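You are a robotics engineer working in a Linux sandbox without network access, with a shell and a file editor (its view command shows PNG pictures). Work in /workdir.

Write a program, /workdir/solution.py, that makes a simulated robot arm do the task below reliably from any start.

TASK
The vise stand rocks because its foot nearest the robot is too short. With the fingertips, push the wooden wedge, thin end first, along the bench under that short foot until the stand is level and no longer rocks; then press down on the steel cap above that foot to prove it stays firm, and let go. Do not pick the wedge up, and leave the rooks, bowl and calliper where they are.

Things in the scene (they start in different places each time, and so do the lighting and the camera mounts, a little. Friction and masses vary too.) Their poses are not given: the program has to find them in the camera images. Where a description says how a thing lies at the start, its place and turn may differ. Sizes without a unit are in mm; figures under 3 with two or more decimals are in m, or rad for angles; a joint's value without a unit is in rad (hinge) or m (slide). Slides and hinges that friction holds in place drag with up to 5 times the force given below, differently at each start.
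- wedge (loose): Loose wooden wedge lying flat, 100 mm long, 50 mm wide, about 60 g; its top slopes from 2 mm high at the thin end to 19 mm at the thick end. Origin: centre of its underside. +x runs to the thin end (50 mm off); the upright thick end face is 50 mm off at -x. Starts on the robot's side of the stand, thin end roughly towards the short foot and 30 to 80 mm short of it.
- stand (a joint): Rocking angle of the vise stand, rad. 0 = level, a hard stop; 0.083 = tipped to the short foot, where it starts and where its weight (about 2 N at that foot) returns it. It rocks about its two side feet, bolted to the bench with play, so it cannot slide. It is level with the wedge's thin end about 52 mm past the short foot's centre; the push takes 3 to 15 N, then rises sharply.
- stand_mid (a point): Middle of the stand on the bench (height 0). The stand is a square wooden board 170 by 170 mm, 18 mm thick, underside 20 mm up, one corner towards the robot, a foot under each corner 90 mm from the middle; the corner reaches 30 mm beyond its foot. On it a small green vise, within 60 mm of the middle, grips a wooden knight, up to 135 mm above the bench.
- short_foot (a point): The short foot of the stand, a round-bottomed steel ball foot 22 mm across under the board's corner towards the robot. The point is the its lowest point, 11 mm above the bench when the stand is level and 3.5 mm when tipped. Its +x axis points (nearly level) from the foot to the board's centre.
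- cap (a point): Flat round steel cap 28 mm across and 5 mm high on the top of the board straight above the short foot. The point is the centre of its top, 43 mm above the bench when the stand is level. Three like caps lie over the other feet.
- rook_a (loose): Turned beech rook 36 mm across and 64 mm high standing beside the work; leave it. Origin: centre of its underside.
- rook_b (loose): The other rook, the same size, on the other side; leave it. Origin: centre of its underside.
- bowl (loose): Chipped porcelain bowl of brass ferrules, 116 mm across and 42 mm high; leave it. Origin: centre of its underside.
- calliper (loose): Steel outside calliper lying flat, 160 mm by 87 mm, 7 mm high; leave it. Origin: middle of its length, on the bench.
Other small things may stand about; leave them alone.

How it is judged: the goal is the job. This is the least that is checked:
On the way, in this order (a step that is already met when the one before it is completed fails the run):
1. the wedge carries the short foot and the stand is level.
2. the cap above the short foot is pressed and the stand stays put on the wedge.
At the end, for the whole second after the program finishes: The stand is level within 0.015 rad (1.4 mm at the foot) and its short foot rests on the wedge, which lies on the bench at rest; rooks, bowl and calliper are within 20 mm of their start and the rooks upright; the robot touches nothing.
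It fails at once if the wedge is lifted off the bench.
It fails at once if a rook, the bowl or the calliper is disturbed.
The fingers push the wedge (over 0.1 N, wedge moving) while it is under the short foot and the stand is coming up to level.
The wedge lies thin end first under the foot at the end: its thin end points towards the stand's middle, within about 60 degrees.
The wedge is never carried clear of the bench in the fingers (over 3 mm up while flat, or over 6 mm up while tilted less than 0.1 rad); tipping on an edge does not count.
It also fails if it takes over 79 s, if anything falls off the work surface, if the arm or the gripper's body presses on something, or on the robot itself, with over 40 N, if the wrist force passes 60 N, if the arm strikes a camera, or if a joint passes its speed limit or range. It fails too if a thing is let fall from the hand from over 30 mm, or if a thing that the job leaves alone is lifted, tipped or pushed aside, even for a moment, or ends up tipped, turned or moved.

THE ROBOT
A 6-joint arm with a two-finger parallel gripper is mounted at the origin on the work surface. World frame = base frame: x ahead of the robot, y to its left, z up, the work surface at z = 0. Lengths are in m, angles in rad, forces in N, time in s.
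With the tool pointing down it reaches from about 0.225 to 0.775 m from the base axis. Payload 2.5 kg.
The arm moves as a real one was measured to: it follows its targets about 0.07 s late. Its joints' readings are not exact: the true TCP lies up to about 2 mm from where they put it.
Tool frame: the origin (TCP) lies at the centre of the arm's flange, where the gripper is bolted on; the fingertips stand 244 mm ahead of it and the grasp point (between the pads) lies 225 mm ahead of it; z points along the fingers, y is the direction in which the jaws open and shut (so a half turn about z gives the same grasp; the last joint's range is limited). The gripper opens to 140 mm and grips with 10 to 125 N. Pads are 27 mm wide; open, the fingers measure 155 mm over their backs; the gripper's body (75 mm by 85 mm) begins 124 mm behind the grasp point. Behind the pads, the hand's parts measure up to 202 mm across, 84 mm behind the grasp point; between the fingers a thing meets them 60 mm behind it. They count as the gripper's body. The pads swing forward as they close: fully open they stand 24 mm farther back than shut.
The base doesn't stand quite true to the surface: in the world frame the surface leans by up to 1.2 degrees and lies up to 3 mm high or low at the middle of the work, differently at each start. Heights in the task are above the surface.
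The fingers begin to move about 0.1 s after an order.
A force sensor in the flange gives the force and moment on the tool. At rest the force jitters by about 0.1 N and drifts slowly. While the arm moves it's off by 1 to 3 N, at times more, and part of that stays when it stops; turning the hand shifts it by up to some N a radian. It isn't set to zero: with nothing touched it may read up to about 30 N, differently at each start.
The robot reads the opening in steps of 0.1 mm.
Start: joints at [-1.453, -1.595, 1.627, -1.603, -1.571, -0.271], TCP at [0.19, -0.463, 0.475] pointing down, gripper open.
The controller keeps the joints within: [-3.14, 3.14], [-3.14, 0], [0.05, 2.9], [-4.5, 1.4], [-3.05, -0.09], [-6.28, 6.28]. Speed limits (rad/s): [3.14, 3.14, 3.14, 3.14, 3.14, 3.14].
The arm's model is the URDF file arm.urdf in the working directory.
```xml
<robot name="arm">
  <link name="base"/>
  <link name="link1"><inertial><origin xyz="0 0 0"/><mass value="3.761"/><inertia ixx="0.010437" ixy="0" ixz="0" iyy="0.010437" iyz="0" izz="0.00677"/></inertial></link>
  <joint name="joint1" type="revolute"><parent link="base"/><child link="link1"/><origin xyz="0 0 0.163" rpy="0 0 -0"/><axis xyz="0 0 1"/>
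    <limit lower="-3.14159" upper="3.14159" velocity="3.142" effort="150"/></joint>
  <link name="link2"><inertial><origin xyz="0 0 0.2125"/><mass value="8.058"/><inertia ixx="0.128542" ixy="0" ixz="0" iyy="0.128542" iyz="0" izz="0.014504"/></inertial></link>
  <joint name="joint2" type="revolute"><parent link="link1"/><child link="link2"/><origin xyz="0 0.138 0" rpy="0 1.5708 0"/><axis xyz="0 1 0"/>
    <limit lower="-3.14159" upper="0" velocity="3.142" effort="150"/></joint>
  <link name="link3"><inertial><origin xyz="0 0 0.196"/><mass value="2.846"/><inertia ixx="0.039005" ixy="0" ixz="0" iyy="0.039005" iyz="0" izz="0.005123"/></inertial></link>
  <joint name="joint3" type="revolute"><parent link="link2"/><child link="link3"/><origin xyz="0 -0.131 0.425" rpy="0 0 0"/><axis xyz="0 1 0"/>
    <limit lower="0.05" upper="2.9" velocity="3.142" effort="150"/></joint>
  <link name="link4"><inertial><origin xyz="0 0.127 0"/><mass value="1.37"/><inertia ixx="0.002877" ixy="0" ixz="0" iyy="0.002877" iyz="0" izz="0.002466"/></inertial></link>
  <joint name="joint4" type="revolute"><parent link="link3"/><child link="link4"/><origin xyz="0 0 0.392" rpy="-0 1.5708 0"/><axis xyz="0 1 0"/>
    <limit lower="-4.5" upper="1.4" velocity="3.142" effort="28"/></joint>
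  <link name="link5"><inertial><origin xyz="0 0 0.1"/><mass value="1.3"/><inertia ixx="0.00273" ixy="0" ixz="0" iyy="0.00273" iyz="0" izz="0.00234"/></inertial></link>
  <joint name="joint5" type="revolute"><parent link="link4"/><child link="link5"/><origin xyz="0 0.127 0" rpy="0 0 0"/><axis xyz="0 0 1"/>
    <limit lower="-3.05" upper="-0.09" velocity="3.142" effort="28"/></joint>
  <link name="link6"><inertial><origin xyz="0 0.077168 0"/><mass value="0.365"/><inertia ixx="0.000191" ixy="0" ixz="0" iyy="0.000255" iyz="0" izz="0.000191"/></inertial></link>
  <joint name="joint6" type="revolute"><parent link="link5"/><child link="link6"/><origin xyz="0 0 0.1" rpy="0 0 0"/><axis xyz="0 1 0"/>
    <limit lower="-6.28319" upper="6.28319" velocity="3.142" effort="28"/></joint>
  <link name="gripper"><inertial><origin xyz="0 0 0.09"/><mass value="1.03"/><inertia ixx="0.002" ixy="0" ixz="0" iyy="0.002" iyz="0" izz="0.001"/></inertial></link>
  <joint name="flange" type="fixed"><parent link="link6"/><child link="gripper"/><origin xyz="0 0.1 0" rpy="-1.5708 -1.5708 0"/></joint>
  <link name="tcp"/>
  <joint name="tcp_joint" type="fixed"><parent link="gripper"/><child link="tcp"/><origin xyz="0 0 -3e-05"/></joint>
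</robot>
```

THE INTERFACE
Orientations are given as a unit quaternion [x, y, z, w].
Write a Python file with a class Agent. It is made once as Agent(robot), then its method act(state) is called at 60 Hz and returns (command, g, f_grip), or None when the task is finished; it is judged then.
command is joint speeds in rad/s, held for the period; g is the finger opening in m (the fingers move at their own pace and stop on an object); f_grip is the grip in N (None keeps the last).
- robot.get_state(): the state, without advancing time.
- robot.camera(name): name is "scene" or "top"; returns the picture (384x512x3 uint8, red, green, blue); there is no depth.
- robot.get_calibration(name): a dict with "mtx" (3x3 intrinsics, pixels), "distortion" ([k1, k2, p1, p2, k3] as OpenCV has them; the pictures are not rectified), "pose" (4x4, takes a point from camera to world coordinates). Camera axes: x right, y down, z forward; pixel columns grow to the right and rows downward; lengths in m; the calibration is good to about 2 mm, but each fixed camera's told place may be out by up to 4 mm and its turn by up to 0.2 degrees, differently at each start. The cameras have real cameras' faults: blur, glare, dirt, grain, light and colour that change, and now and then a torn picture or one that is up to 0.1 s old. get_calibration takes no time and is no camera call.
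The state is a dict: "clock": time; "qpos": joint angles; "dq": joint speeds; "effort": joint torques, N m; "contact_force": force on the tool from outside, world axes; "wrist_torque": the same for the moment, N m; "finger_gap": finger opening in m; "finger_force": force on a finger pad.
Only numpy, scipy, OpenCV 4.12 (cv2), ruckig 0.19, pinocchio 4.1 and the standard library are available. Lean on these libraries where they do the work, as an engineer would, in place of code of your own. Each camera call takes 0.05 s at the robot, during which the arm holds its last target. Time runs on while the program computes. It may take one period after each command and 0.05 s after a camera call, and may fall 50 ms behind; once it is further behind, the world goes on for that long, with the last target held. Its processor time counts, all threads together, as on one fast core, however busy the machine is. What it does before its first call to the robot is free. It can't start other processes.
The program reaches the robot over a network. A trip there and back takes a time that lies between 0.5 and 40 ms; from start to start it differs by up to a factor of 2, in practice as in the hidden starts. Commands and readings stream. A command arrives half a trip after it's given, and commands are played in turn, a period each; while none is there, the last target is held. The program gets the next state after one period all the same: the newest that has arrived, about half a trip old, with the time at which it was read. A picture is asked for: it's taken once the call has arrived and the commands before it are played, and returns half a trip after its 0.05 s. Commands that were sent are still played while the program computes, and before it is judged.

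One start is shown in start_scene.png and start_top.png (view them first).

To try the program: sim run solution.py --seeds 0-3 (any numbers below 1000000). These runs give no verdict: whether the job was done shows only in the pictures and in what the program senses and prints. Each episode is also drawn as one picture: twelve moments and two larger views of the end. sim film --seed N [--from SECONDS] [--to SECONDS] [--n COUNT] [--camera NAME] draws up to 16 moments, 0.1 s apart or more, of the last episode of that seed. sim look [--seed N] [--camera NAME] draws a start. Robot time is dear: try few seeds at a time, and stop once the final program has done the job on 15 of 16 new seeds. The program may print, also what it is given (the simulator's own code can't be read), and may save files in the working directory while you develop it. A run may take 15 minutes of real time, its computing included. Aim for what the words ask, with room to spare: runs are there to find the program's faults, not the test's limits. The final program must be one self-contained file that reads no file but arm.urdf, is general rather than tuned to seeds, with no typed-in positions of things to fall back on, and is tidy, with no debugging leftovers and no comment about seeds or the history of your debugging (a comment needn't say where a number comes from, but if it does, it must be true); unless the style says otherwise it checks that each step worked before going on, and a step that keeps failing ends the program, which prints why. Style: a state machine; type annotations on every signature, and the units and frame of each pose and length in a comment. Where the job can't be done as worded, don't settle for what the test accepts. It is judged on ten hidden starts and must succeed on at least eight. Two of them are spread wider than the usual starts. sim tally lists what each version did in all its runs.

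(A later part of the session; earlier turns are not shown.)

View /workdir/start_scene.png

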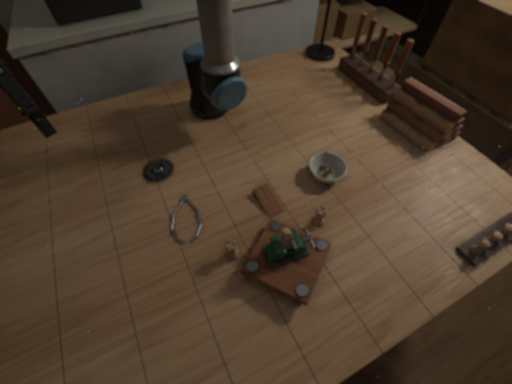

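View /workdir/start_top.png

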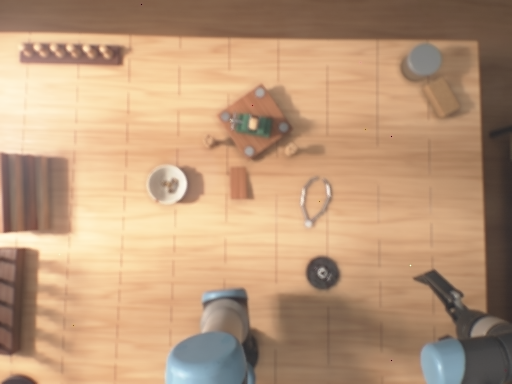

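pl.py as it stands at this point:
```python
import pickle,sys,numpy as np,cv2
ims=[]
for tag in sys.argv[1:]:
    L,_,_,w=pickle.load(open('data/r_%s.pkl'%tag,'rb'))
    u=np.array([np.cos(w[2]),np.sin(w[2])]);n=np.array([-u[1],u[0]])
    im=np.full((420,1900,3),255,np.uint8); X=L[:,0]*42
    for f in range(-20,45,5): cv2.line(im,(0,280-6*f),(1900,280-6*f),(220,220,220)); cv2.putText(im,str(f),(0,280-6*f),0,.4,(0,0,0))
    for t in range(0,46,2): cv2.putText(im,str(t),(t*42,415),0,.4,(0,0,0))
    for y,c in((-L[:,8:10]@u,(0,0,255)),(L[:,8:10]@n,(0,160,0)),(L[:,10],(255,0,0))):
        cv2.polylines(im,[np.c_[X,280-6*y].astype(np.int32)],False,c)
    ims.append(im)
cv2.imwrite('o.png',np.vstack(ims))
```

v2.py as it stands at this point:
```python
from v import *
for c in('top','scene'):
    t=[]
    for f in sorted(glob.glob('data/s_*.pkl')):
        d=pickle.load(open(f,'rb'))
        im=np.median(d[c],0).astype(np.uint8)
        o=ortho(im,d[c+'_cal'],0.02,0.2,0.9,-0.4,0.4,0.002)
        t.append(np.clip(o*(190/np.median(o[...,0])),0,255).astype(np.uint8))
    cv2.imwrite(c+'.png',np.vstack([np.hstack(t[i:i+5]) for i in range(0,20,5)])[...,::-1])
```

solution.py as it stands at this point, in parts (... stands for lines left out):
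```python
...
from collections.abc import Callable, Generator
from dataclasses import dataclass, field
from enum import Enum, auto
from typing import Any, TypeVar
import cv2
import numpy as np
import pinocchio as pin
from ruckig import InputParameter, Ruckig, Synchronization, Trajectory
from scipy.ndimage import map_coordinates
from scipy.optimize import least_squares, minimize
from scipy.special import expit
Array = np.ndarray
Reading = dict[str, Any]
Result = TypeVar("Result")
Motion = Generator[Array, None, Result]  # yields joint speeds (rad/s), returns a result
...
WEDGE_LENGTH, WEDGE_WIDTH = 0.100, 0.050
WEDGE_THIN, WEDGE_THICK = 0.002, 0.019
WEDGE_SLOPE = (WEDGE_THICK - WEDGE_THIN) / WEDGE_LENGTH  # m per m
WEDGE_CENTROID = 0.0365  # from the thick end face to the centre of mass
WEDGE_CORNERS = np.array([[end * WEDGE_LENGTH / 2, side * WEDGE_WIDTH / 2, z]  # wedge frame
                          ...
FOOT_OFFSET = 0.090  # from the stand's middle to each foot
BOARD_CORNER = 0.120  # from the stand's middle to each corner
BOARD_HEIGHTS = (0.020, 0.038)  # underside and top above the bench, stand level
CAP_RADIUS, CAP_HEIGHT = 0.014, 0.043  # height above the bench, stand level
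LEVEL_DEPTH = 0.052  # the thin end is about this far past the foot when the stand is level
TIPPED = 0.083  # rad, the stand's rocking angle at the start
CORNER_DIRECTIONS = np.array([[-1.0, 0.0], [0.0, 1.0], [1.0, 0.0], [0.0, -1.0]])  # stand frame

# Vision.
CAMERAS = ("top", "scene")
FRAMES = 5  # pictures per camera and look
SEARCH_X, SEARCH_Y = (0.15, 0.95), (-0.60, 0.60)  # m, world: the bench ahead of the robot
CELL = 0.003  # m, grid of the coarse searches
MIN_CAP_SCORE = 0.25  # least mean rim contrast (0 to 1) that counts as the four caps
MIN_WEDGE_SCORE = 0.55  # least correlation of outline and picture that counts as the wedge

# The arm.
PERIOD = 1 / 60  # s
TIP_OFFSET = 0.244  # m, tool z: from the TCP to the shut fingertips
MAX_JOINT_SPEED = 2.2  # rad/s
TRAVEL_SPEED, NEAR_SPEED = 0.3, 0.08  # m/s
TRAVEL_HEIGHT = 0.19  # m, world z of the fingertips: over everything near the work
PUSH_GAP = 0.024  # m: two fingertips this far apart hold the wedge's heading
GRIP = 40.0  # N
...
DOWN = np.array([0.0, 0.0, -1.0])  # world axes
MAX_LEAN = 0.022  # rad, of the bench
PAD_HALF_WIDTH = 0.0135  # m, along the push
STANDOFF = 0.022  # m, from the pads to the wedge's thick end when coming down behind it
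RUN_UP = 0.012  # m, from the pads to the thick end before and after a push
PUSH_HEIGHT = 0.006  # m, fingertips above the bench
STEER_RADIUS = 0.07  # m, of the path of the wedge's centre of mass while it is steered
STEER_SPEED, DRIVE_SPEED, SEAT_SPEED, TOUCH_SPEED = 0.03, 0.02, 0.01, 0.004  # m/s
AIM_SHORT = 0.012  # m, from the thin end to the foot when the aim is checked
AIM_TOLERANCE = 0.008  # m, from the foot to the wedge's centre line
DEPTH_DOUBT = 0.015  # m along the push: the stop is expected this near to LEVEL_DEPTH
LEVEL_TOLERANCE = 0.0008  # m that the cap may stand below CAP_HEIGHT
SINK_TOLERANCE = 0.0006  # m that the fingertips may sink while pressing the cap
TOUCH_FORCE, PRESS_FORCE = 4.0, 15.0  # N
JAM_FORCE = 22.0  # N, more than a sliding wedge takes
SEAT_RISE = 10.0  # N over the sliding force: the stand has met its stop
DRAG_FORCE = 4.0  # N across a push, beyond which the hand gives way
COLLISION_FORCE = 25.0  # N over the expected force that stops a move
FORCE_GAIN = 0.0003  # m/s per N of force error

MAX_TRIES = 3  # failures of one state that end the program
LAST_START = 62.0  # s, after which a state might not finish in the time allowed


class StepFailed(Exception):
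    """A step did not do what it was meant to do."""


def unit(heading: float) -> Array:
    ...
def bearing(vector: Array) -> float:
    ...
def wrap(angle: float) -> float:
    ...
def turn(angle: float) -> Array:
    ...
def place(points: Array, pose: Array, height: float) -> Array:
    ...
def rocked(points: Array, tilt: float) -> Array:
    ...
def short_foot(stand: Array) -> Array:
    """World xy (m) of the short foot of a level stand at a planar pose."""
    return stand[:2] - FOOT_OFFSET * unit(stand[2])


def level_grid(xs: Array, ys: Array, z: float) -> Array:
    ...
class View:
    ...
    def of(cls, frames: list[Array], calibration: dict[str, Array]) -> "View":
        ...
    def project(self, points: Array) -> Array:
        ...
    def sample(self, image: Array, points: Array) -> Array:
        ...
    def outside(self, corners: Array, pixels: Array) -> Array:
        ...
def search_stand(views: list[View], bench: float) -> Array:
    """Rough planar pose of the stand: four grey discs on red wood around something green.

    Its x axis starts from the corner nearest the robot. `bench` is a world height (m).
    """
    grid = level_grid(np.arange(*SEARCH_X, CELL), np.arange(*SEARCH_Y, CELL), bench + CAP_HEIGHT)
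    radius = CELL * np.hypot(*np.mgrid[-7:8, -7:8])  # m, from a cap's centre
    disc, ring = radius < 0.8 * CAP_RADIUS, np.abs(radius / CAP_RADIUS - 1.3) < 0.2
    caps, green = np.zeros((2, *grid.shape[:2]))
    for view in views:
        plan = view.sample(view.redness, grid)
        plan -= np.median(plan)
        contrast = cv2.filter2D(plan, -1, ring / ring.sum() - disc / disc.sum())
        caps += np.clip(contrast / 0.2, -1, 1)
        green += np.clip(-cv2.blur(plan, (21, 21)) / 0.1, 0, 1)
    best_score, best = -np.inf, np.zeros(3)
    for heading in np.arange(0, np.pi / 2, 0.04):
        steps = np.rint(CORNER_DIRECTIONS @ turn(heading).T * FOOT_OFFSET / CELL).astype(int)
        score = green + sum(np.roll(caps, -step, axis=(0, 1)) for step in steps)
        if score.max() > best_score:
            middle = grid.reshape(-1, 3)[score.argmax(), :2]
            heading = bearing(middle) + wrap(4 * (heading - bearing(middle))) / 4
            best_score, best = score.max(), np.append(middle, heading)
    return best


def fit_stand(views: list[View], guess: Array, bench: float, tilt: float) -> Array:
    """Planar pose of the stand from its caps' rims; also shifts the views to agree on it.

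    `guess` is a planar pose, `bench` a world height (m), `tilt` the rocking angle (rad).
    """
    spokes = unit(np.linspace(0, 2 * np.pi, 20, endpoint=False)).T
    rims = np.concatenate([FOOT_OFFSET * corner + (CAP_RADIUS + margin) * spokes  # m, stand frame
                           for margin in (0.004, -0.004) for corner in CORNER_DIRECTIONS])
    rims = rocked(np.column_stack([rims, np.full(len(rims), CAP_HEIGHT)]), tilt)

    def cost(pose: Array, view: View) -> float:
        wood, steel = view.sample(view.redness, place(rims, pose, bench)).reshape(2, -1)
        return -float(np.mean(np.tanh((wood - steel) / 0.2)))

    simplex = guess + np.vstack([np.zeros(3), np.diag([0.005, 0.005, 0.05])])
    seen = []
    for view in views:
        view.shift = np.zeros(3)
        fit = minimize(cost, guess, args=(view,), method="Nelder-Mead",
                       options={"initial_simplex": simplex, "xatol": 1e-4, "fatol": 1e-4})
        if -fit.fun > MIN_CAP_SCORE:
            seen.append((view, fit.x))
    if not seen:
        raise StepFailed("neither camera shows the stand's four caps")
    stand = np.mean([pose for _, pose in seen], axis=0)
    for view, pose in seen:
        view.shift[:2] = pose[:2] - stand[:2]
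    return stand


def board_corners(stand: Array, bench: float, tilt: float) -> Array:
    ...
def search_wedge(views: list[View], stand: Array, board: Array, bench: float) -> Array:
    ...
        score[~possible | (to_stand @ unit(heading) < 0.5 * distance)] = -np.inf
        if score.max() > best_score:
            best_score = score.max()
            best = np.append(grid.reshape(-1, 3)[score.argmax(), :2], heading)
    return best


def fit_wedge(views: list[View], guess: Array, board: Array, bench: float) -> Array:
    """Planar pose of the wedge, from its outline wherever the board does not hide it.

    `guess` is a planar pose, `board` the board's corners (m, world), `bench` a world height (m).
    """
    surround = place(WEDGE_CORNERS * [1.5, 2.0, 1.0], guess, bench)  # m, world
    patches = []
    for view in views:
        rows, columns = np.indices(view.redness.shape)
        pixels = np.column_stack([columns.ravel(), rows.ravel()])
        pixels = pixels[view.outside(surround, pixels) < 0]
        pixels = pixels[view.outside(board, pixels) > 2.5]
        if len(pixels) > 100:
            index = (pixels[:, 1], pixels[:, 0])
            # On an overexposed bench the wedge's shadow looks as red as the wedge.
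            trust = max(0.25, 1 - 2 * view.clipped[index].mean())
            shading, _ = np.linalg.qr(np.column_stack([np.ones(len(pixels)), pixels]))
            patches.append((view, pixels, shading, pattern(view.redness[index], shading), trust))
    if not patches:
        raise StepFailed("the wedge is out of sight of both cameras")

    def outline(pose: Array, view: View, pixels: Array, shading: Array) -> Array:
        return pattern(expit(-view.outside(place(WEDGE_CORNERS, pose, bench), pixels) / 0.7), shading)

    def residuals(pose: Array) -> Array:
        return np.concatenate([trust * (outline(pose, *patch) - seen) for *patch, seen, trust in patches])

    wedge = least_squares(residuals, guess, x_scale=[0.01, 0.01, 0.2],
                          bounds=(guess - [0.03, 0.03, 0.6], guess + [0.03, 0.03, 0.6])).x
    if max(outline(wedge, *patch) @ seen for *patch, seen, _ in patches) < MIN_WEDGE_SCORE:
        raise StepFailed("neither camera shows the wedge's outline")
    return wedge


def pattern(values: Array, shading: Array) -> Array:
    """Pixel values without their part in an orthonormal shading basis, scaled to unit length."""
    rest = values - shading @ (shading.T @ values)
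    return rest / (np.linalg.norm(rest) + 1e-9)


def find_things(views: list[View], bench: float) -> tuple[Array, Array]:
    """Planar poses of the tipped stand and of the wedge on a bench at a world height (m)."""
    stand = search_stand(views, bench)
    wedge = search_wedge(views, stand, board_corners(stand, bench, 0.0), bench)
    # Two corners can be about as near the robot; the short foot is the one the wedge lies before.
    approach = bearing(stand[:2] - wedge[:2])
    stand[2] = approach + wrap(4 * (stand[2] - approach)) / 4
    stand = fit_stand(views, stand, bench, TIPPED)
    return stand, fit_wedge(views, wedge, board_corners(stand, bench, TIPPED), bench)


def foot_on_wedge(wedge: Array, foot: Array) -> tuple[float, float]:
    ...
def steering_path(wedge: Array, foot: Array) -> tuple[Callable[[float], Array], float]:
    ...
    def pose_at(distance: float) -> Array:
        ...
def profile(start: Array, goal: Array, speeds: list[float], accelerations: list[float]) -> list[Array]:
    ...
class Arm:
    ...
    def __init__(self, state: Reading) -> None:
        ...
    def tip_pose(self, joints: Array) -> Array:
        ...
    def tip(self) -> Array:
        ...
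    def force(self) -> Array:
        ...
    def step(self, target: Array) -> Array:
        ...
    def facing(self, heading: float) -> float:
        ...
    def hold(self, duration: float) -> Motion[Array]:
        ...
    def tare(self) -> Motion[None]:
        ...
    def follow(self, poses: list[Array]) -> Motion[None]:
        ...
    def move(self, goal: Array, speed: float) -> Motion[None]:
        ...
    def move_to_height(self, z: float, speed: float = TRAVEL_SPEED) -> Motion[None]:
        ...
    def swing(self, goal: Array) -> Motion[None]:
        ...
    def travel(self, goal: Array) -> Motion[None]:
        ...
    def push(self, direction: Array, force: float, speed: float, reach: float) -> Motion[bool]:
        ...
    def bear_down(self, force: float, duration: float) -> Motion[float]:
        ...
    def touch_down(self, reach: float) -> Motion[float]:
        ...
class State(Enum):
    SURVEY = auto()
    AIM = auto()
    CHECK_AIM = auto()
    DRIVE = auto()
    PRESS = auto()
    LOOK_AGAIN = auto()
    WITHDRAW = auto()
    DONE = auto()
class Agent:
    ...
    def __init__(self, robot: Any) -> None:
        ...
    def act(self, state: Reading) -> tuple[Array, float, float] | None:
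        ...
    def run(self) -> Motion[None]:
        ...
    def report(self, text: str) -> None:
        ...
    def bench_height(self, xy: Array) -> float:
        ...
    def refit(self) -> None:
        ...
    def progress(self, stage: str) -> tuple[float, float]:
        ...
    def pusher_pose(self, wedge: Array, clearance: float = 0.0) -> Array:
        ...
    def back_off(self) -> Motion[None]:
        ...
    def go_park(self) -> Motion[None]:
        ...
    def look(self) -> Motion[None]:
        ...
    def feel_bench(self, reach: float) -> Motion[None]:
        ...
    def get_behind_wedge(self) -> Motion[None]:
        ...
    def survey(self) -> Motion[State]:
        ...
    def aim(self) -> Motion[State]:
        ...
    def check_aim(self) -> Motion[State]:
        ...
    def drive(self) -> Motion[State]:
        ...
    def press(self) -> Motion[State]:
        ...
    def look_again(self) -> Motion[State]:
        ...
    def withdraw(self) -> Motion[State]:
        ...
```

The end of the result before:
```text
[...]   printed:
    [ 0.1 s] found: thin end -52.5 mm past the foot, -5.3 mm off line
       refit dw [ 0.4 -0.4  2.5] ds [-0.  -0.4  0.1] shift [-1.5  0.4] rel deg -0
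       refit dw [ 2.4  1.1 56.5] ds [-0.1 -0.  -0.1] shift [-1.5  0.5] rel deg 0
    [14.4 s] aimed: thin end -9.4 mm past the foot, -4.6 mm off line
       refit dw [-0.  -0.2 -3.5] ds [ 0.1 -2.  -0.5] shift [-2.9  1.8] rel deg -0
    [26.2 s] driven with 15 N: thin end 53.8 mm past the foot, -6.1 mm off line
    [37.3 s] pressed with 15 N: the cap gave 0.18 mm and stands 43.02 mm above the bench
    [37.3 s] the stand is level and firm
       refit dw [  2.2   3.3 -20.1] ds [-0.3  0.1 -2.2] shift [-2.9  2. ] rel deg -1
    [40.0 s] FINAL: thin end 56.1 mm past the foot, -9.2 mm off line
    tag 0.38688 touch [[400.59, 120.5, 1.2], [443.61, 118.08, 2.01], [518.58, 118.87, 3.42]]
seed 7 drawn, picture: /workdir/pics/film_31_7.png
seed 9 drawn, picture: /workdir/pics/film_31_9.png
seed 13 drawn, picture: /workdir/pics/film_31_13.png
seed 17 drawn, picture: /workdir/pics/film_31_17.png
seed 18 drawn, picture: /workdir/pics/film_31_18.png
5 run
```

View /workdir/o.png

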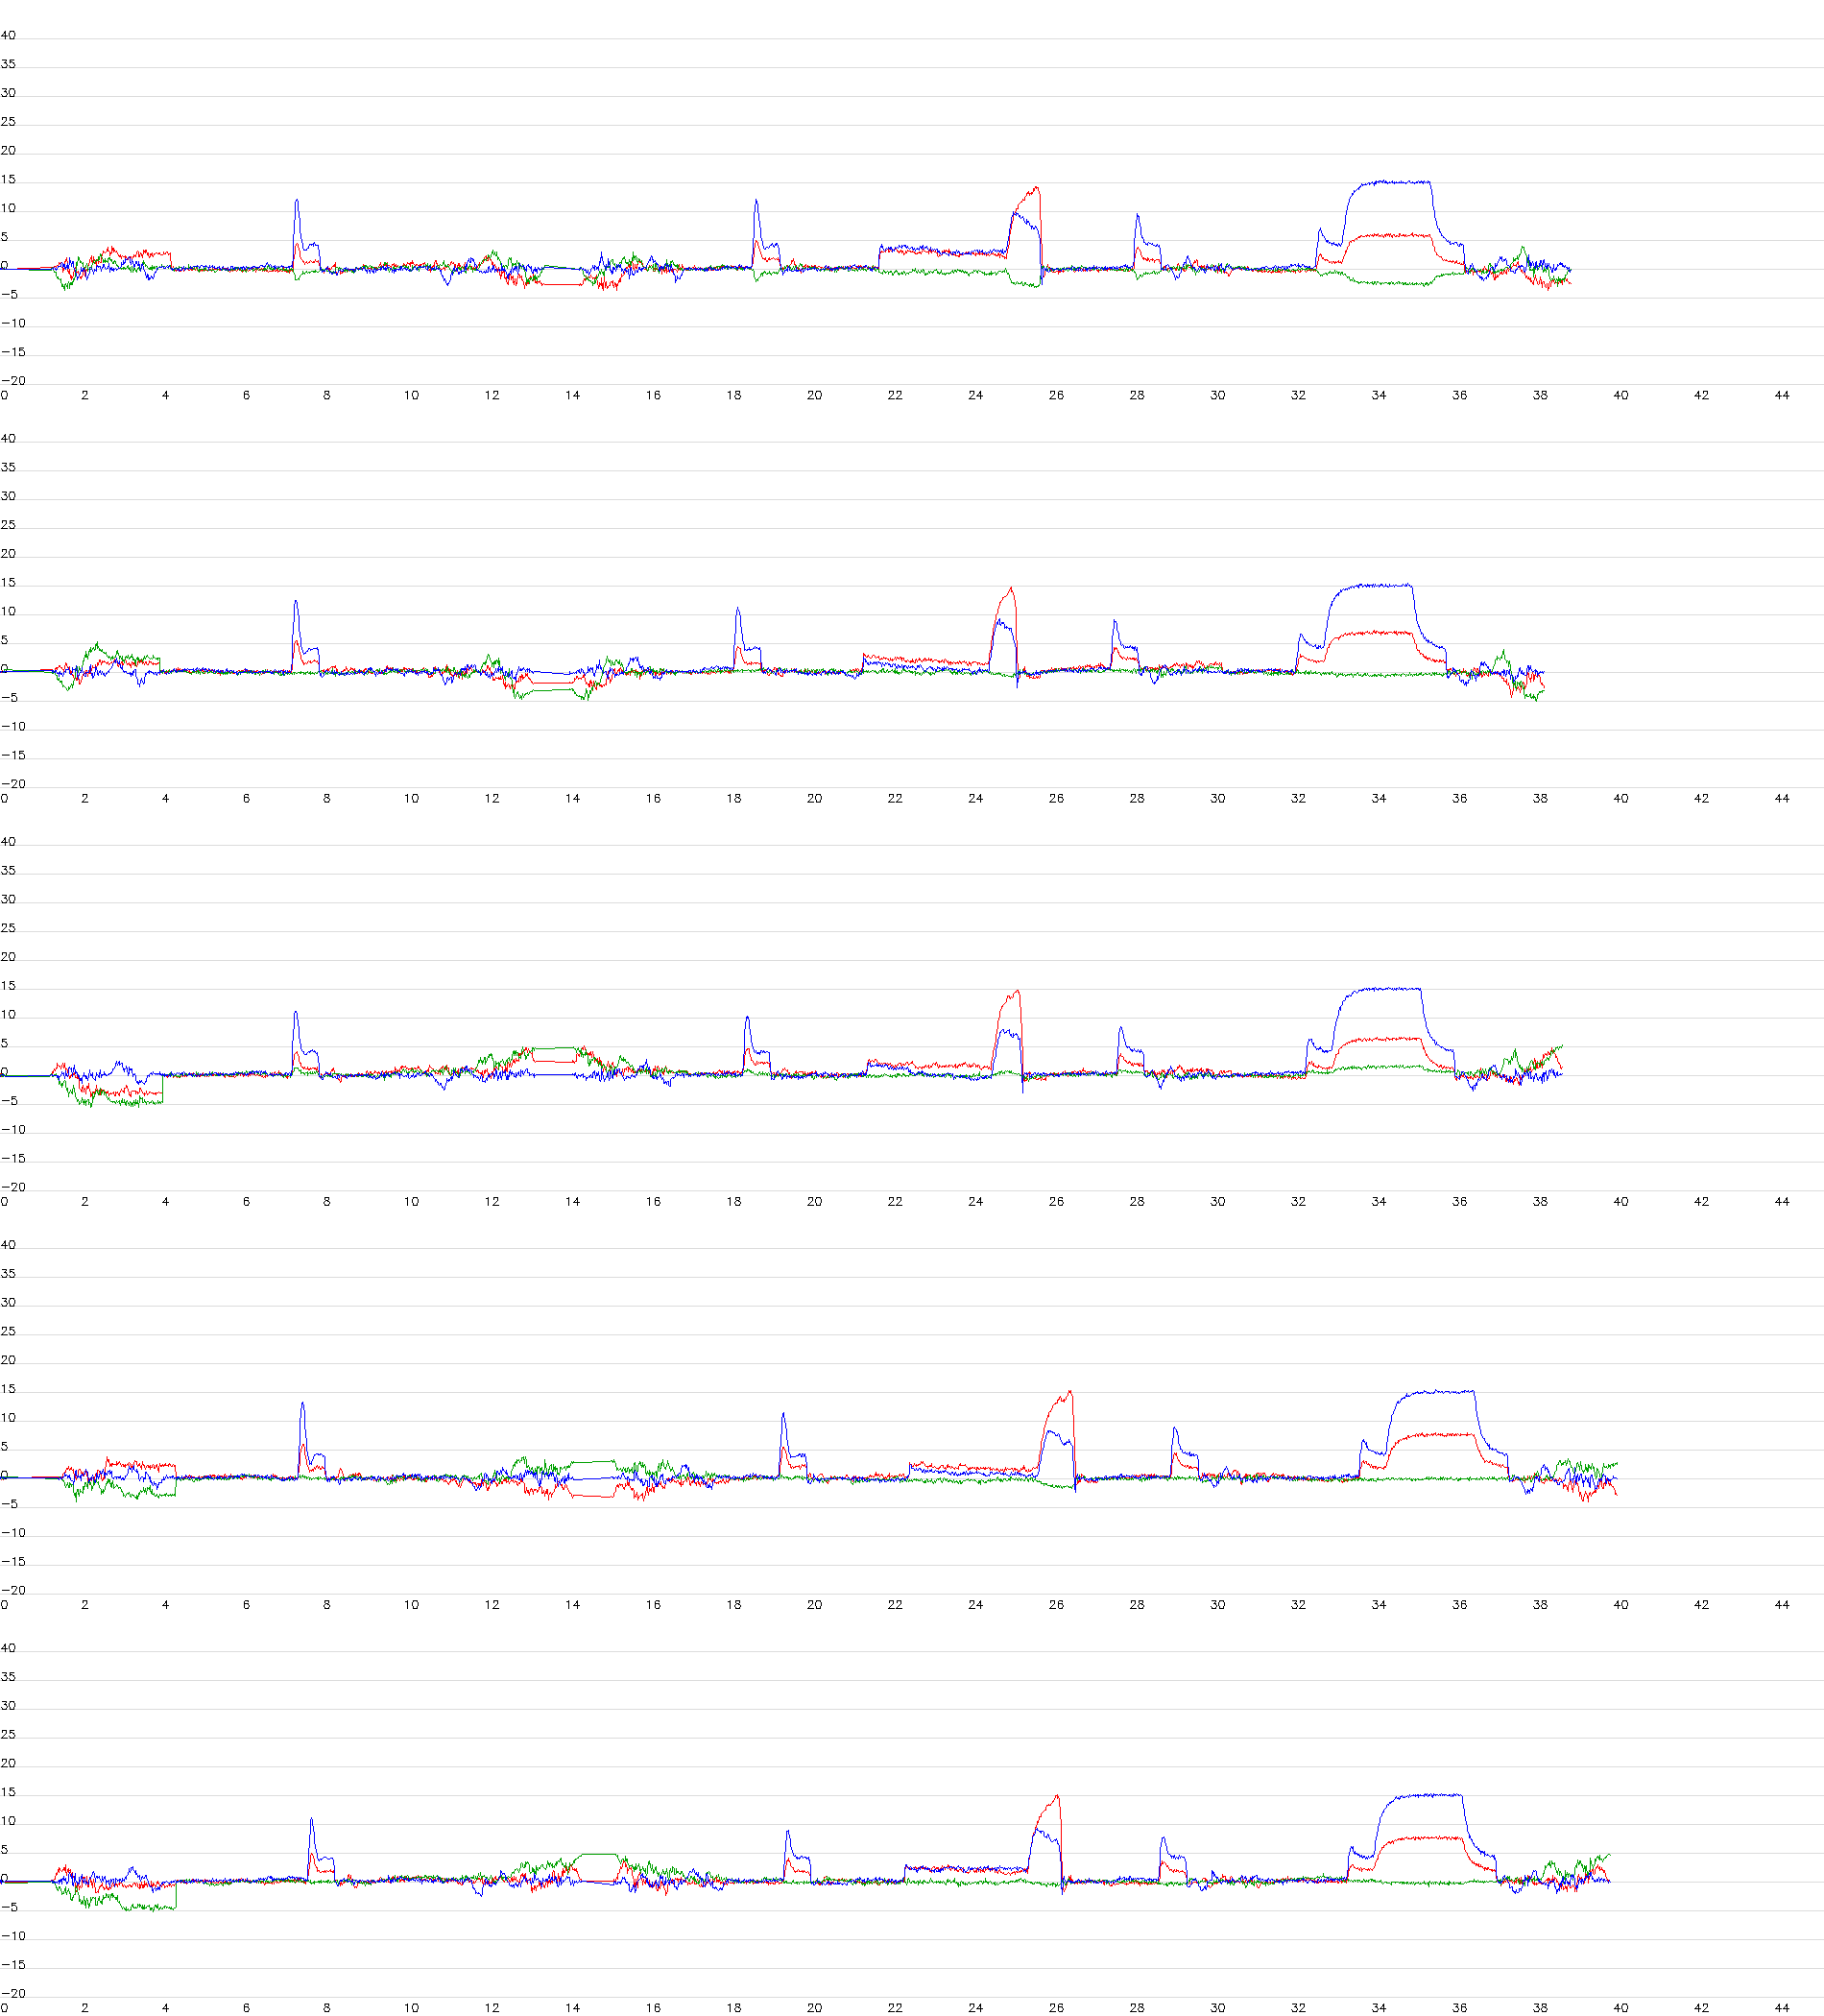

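```bash
cd /workdir; cat > tv2.py <<'E'
import pickle,glob,re
src=open('solution.py').read()
src=src.replace("    if max(outline(","    SC.append([(round(float(outline(wedge, *patch) @ seen),2),round(float(t),2)) for *patch, seen, t in patches])\n    if max(outline(")
SC=[];exec(src)
rows=[]
for tag in re.findall(r'tag ([0-9.]+)',open('out.txt').read()):
    L,looks,fits,w=pickle.load(open('data/r_%s.pkl'%tag,'rb'));t=[]
    for k,st,w,b1,b2 in fits[2:]:
        vs=[View(*v) for v in looks[k]];tilt=TIPPED if k<2 else 0
        s=fit_stand(vs,st,b1,tilt);B=board_corners(s,b1,tilt);w2=fit_wedge(vs,w,B,b2);print(tag,k,SC[-1],end=' ')
        for v in vs:
            try: print(np.round(np.array(foot_on_wedge(fit_wedge([v],w,B,b2),short_foot(s)))*1e3,1),end=' ')
            except StepFailed: print('fail',end=' ')
            g=level_grid(np.arange(.1,-.1,-.0005),np.arange(.1,-.1,-.0005),.015)
            im=v.sample(v.redness,place(g.reshape(-1,3),w,b2)).reshape(400,400)
            im=cv2.cvtColor(np.clip(110+500*(im-np.median(im[300:])),0,255).astype(np.uint8),8)
            cv2.rectangle(im,(150,100),(250,300),(0,0,255));t.append(im)
        print()
    rows.append(np.hstack(t))
    for d in (.1,-.1):
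        try: fit_wedge(vs,w+[-.15,d*.3,0],B,b2)
        except StepFailed: pass
        print('    empty',SC[-1])
cv2.imwrite('o.png',np.vstack(rows))
E
python tv2.py
```

View /workdir/o.png

View /workdir/pics/film_31_7.png

```text
0.37414 1 [(0.91, 1.0), (0.77, 1.0)] [-9.3  2.2] [-10.2   2.7] 
0.37414 2 [(0.88, 1.0), (0.57, 1.0)] [57.1  9.9] [57.6  8. ] 
    empty [(0.46, 1.0), (0.47, 1.0)]
    empty [(0.63, 1.0), (0.46, 1.0)]
0.41242 1 [(0.8, 0.48), (0.91, 1.0)] [-15.4  -6.8] [-11.7   0.6] 
0.41242 2 [(0.8, 0.53), (0.7, 1.0)] [52.8 -3. ] [55.   0.9] 
    empty [(0.2, 0.25), (0.29, 1.0)]
    empty [(0.56, 0.25), (0.44, 1.0)]
0.43544 1 [(0.93, 1.0), (0.97, 1.0)] [-10.3  -1.2] [-10.5  -0.5] 
0.43544 2 [(0.86, 1.0), (0.94, 1.0)] [54.8  2. ] [57.3 -1.4] 
    empty [(0.52, 1.0), (0.46, 1.0)]
    empty [(0.25, 1.0), (0.36, 1.0)]
0.42083 1 [(0.96, 1.0), (0.78, 1.0)] [-10.6  -2. ] [-11.1  -4.4] 
0.42083 2 [(0.89, 1.0), (0.81, 1.0)] [57.7 -1.4] [54.  -2.2] 
    empty [(0.48, 1.0), (0.18, 1.0)]
    empty [(0.49, 1.0), (0.33, 1.0)]
0.38688 1 [(0.47, 0.25), (0.94, 1.0)] [-19.2   8.5] [-8.9 -6.5] 
0.38688 2 [(0.6, 0.25), (0.74, 1.0)] [48.9 -0.6] [56.3 -9.5] 
    empty [(0.51, 0.25), (0.53, 1.0)]
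    empty [(0.42, 0.25), (0.39, 1.0)]
```

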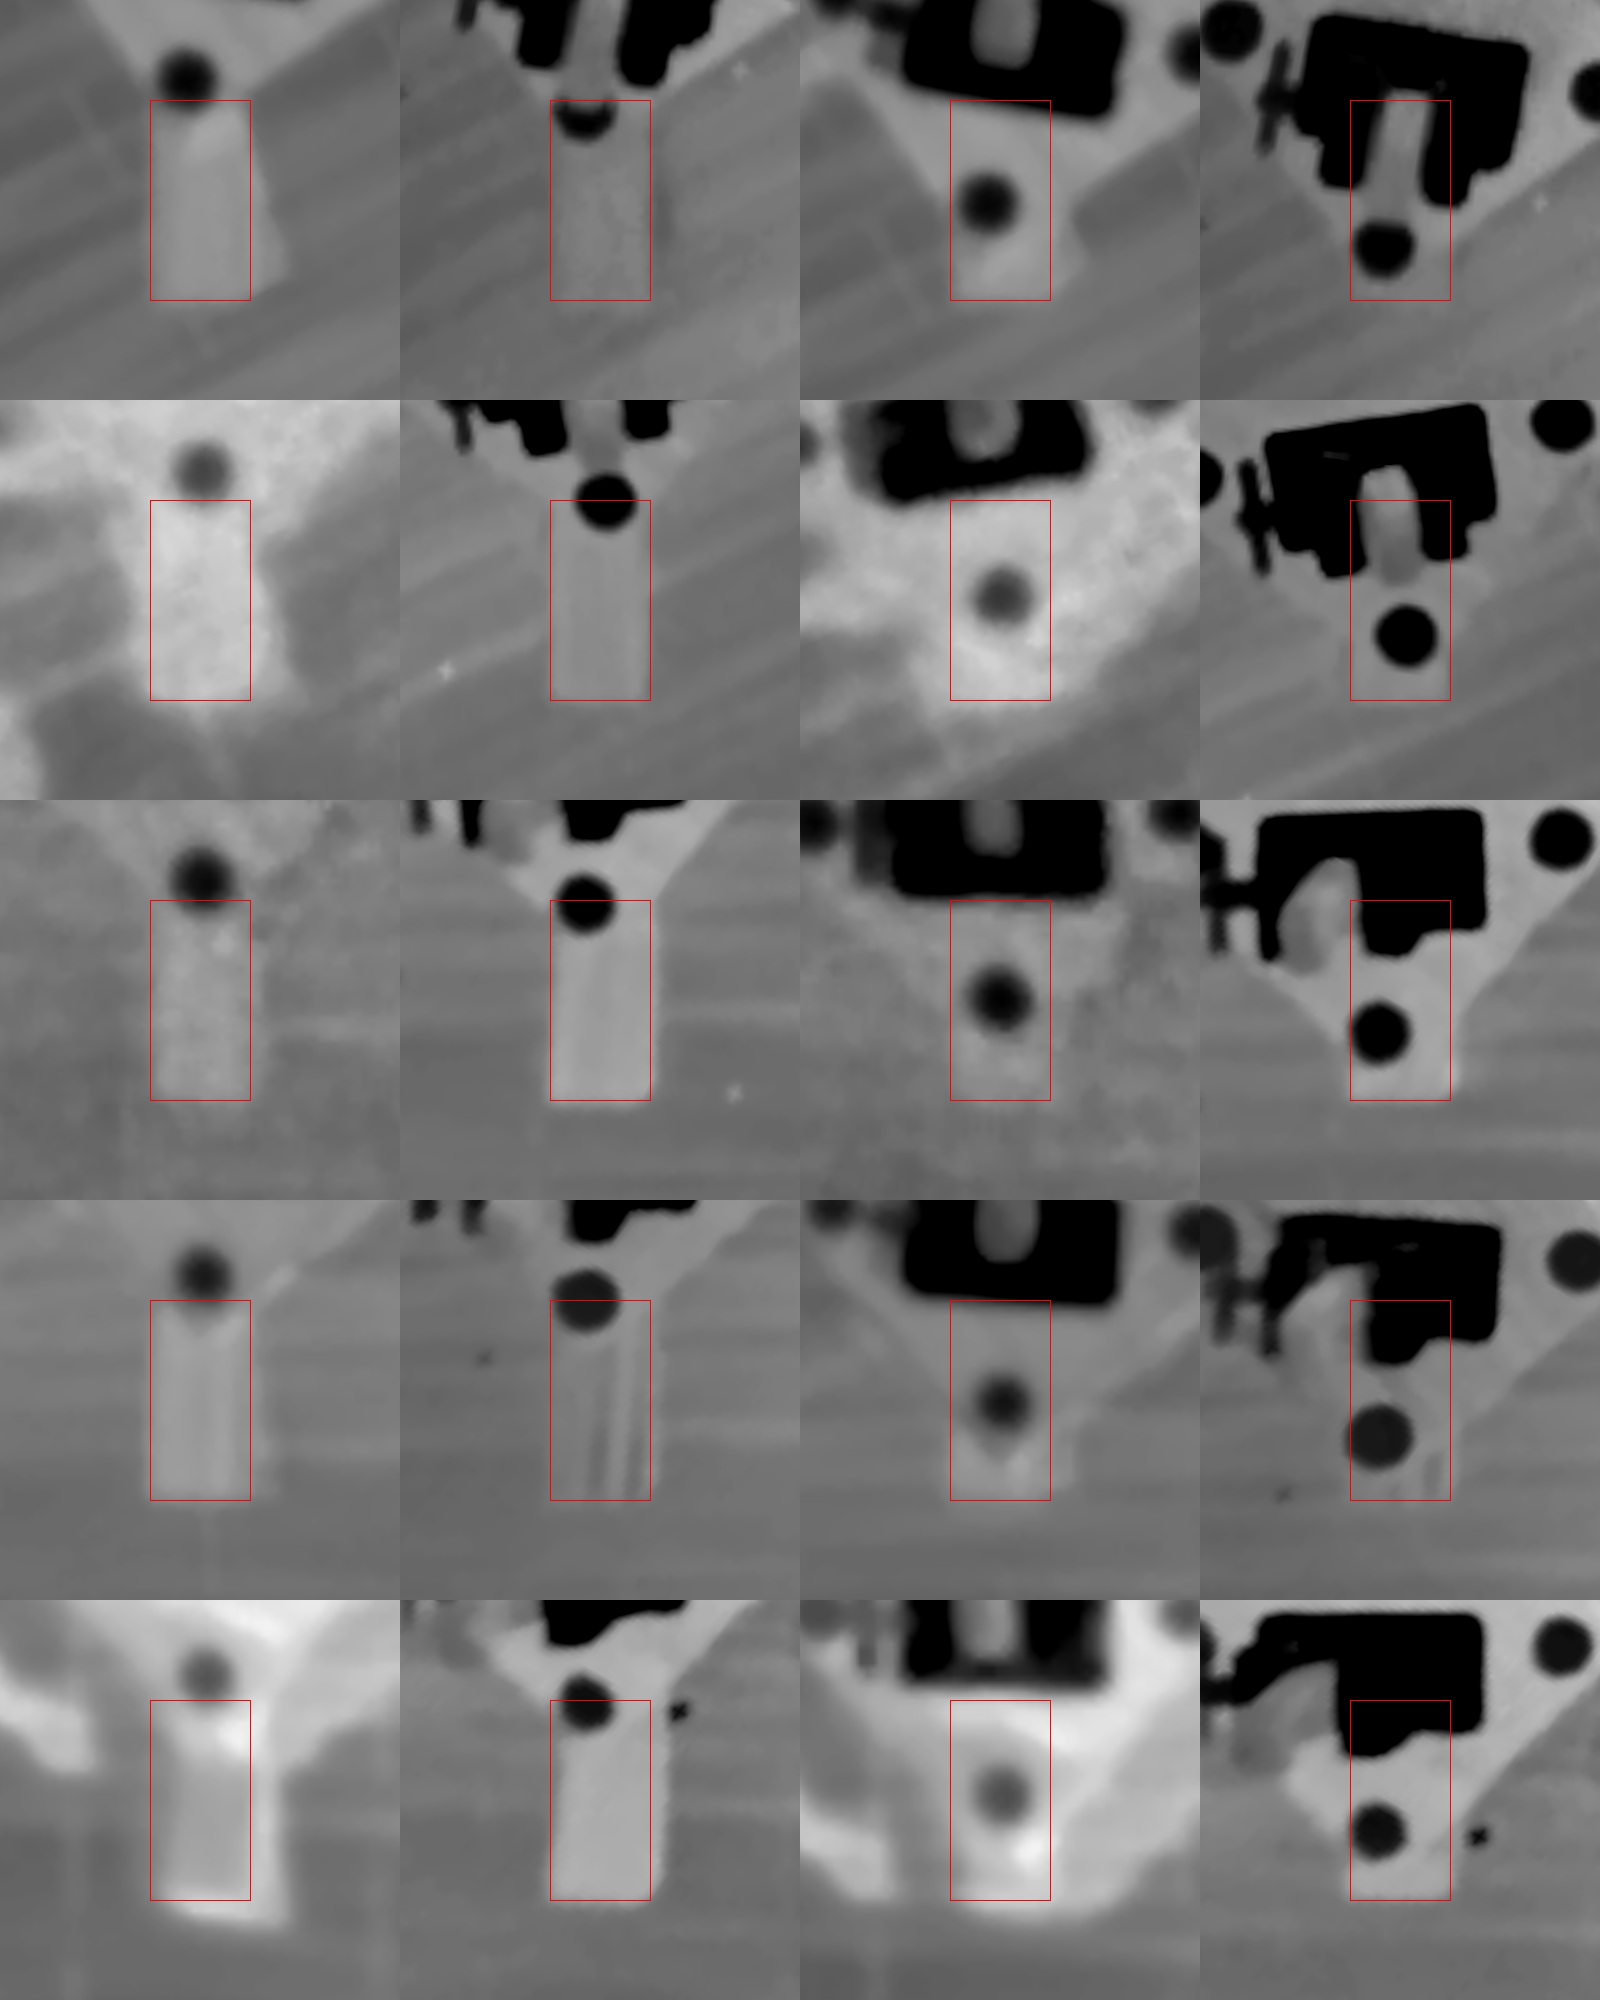

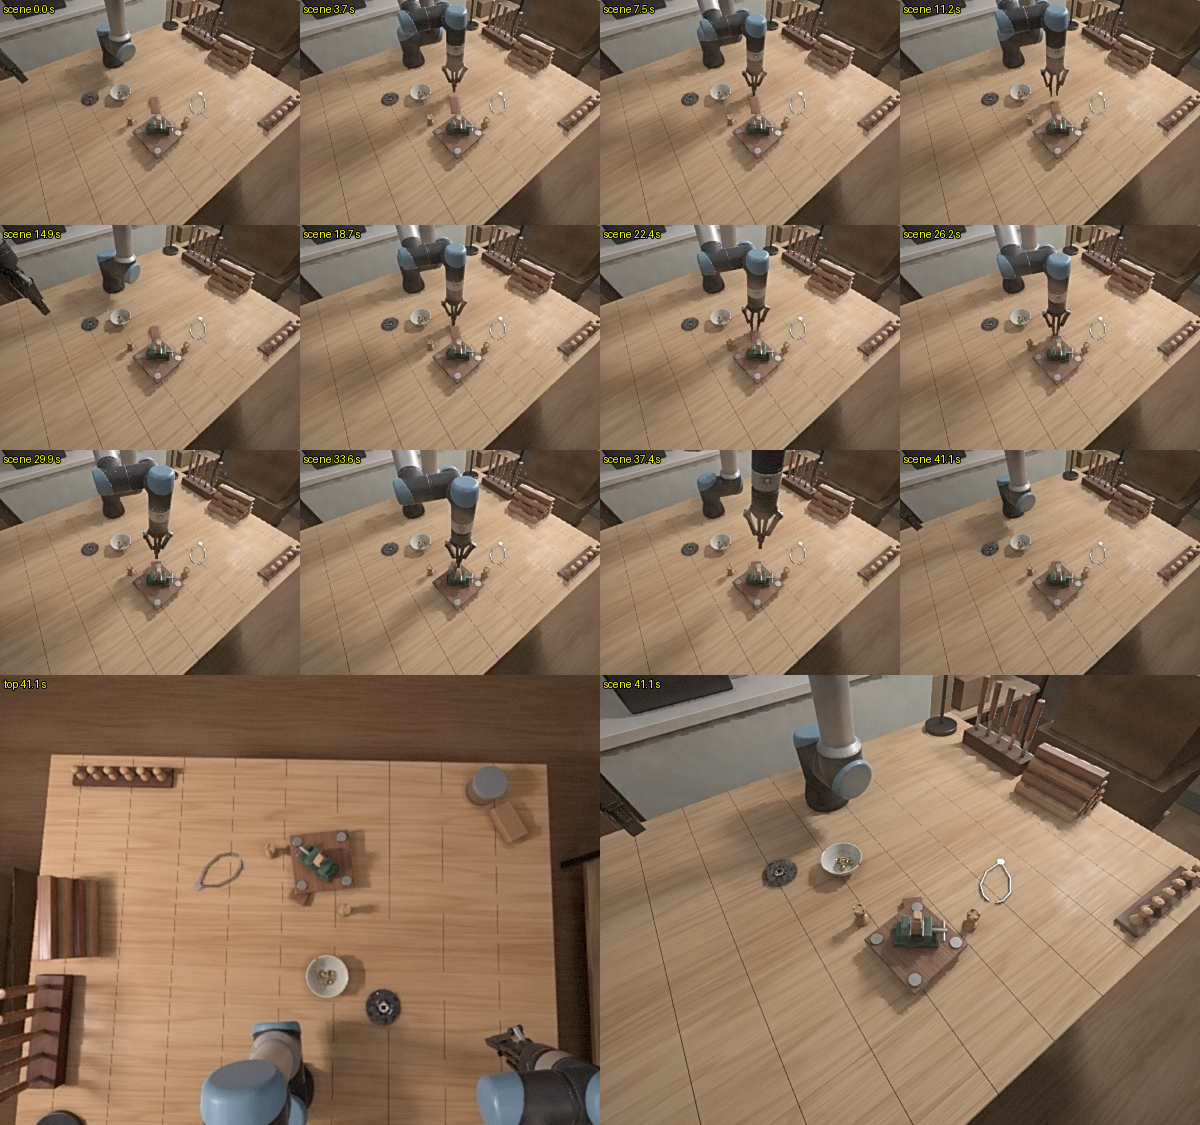

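```bash
cd /workdir; python - <<'E'
s=open('solution.py').read()
def rep(a,b):
    global s
    assert s.count(a)==1,a
    s=s.replace(a,b)
def between(a,b,new):
    global s
    i=s.index(a); j=s.index(b,i)
    s=s[:i]+new+s[j:]
between("def fit_wedge","def find_things",'''class WedgePatch:
    """The pixels of one view around the wedge that the board does not hide."""

    def __init__(self, view: View, pixels: Array, bench: float) -> None:
        self.view, self.pixels = view, pixels
        self.bench = bench  # m, world z
        self.redness = view.redness[pixels[:, 1], pixels[:, 0]]
        self.shading, _ = np.linalg.qr(np.column_stack([np.ones(len(pixels)), pixels]))
        # On an overexposed bench the wedge's shadow looks as red as the wedge.
        self.trust = max(0.25, 1 - 2 * view.clipped[pixels[:, 1], pixels[:, 0]].mean())

    def pattern(self, values: Array) -> Array:
        """Pixel values less their mean and even gradient, scaled to unit length."""
        rest = values - self.shading @ (self.shading.T @ values)
        return rest / (np.linalg.norm(rest) + 1e-9)

    def cover(self, wedge: Array) -> Array:
        """How much (0 to 1) of each pixel a wedge at a planar pose covers."""
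        return expit(-self.view.outside(place(WEDGE_CORNERS, wedge, self.bench), self.pixels) / 0.7)

    def residuals(self, wedge: Array) -> Array:
        """Weighted misfit between the picture and a wedge at a planar pose."""
        return self.trust * (self.pattern(self.cover(wedge)) - self.pattern(self.redness))

    def shows(self, wedge: Array) -> bool:
        """Whether the picture has a wedge's outline and colour at a planar pose."""
        cover = self.cover(wedge)
        if self.pattern(cover) @ self.pattern(self.redness) < MIN_WEDGE_SCORE:
            return False
        contrast = np.average(self.redness, weights=cover) - np.average(self.redness, weights=1 - cover)
        return bool(contrast > MIN_WEDGE_CONTRAST)


def fit_wedge(views: list[View], guess: Array, board: Array, bench: float) -> Array:
    """Planar pose of the wedge, from its outline in all views.

    `guess` is a planar pose, `board` the board's corners (m, world), `bench` a world height (m).
    """
    surround = place(WEDGE_CORNERS * [1.5, 2.0, 1.0], guess, bench)  # m, world
    patches = []
    for view in views:
        rows, columns = np.indices(view.redness.shape)
        pixels = np.column_stack([columns.ravel(), rows.ravel()])
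        pixels = pixels[view.outside(surround, pixels) < 0]
        pixels = pixels[view.outside(board, pixels) > 2.5]
        if len(pixels) > 100:
            patches.append(WedgePatch(view, pixels, bench))
    if not patches:
        raise StepFailed("the wedge is out of sight of both cameras")

    def residuals(pose: Array) -> Array:
        return np.concatenate([patch.residuals(pose) for patch in patches])

    leeway = np.array([0.03, 0.03, 0.6])  # m, m, rad around the guess
    wedge = least_squares(residuals, guess, x_scale=leeway, bounds=(guess - leeway, guess + leeway)).x
    if not any(patch.shows(wedge) for patch in patches):
        raise StepFailed("neither camera shows the wedge")
    return wedge


''')
rep("counts as the wedge\n","counts as the wedge\nMIN_WEDGE_CONTRAST = 0.04  # least redness of the wedge over the bench around it\n")
between("    seen = []\n","    return stand\n",'''    fits = []
    for view in views:
        view.shift = np.zeros(3)
        fits.append(minimize(cost, guess, args=(view,), method="Nelder-Mead",
                             options={"initial_simplex": simplex, "xatol": 1e-4, "fatol": 1e-4}))
    clearest = fits[np.argmin([fit.fun for fit in fits])].x  # planar pose
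    seen = [(view, fit.x) for view, fit in zip(views, fits)
            if -fit.fun > MIN_CAP_SCORE and np.linalg.norm((fit.x - clearest)[:2]) < MAX_DISAGREEMENT]
    if not seen:
        raise StepFailed("neither camera shows the stand's four caps")
    stand = np.mean([pose for _, pose in seen], axis=0)
    for view, pose in seen:
        view.shift[:2] = pose[:2] - stand[:2]
''')
rep("MIN_CAP_SCORE = ","MAX_DISAGREEMENT = 0.025  # m, between the places where the two cameras see the stand\nMIN_CAP_SCORE = ")
rep("LAST_START = 62.0","LAST_START = 60.0")
rep("SEAT_RISE = 10.0","SEAT_RISE = 9.0")
open('solution.py','w').write(s)
E
cat > ts.py <<'E'
from solution import *
import pickle,glob
rng=np.random.default_rng(0)
res={}
for f in sorted(glob.glob('data/s_*.pkl')):
    d=pickle.load(open(f,'rb'))
    mk=lambda cs,fn=lambda x:x:[View.of([np.clip(fn(i.astype(float)),0,255).astype(np.uint8) for i in d[c]],d[c+'_cal']) for c in cs]
    vs=mk(CAMERAS); s0,w0=find_things(vs,0.)
    try: fit_wedge(vs,w0-[*(.14*unit(w0[2])),0],board_corners(s0,0,TIPPED),0); print('false wedge',f)
    except StepFailed: pass
    for n,v in dict(top=mk(['top']),scene=mk(['scene']),over=mk(CAMERAS,lambda x:x*max(1,285/np.median(x[150:250,200:320,0]))),dark=mk(CAMERAS,lambda x:x*.3+rng.normal(0,4,x.shape)),haze=mk(CAMERAS,lambda x:cv2.GaussianBlur(x,(0,0),1)*.6+70)).items():
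        try:
            s,w=find_things(v,0.); e=[np.linalg.norm(short_foot(s)-short_foot(s0))*1e3,np.linalg.norm((w-w0)[:2])*1e3,abs(np.degrees(w[2]-w0[2]))]
        except StepFailed as x: print(f,n,x); continue
        if max(e)>8: print(f,n,np.round(e,1))
        res.setdefault(n,[]).append(e)
for n,e in res.items(): print(n,len(e),np.median(e,0).round(1),np.max(e,0).round(1))
E
python ts.py
cat solution.py > dev.py; cat >> dev.py <<'E'
_p=Arm.push; n=[0]
def push(s,d,f,v,r):
    if v==SEAT_SPEED and not n[0]:
        n[0]=1; yield from _p(s,d,f,v,0.007); return True
    return (yield from _p(s,d,f,v,r))
Arm.push=push
E
sim run dev.py --seeds 12
```

```text
data/s_000.pkl top [3.4 5.1 8.7]
data/s_000.pkl haze neither camera shows the wedge
data/s_001.pkl over [ 0.5 12.7 25.5]
data/s_003.pkl top [  1.  149.2   0.8]
data/s_003.pkl scene [  1.  169.4  26.7]
data/s_003.pkl over [  0.2 155.8   4.6]
data/s_003.pkl dark [  0.3 157.    9.4]
data/s_003.pkl haze neither camera shows the wedge
data/s_004.pkl haze neither camera shows the wedge
data/s_006.pkl haze neither camera shows the wedge
data/s_007.pkl scene neither camera shows the wedge
data/s_007.pkl haze neither camera shows the wedge
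data/s_009.pkl top [  2.3 126.7   4.3]
data/s_009.pkl over [  0.2 126.8  11.7]
data/s_010.pkl haze neither camera shows the wedge
data/s_011.pkl top [ 2.6 10.6  5.5]
data/s_012.pkl over [ 0.2 12.8  9.5]
data/s_013.pkl haze neither camera shows the wedge
data/s_014.pkl over [122.5 154.7 141.3]
data/s_014.pkl haze neither camera shows the wedge
data/s_015.pkl haze neither camera shows the wedge
data/s_017.pkl scene neither camera shows the wedge
data/s_017.pkl haze neither camera shows the wedge
data/s_018.pkl top [ 1.2 17.   5. ]
data/s_018.pkl over [ 0.1 15.1  8.2]
data/s_019.pkl over [  0.3 152.6  13.5]
data/s_019.pkl haze neither camera shows the wedge
top 20 [2.2 3.8 1.2] [  5.8 149.2   8.7]
scene 18 [2.2 2.4 0.3] [  5.8 169.4  26.7]
over 20 [0.2 4.  2.4] [122.5 155.8 141.3]
dark 20 [0.6 1.2 1.7] [  1.5 157.    9.4]
haze 9 [0.2 2.3 1.2] [1.5 4.2 2.1]
seed 12: ran (63.71 s, 0.64 s of it while the program computed)
  peaks (forces smoothed over 0.04 s; joint_speed as a share of its limit): {'wrist_N': 16.86, 'joint_speed': 0.4}
  printed:
    [ 0.1 s] found: thin end -63.1 mm past the foot, -31.0 mm off line
    [15.3 s] aimed: thin end -12.7 mm past the foot, -2.5 mm off line
    [25.7 s] driven with 3 N: thin end 43.3 mm past the foot, -2.6 mm off line
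    [36.9 s] pressed with 15 N: the cap gave 0.28 mm and stands 42.00 mm above the bench
    [36.9 s] PRESS failed: the stand is not level
    [39.5 s] seen: thin end 43.5 mm past the foot, -1.9 mm off line
    [48.8 s] driven with 14 N: thin end 53.3 mm past the foot, -1.6 mm off line
    [59.8 s] pressed with 15 N: the cap gave 0.17 mm and stands 43.10 mm above the bench
    [59.8 s] the stand is level and firm
seed 12 drawn, picture: /workdir/pics/film_32_12.png
1 run
```

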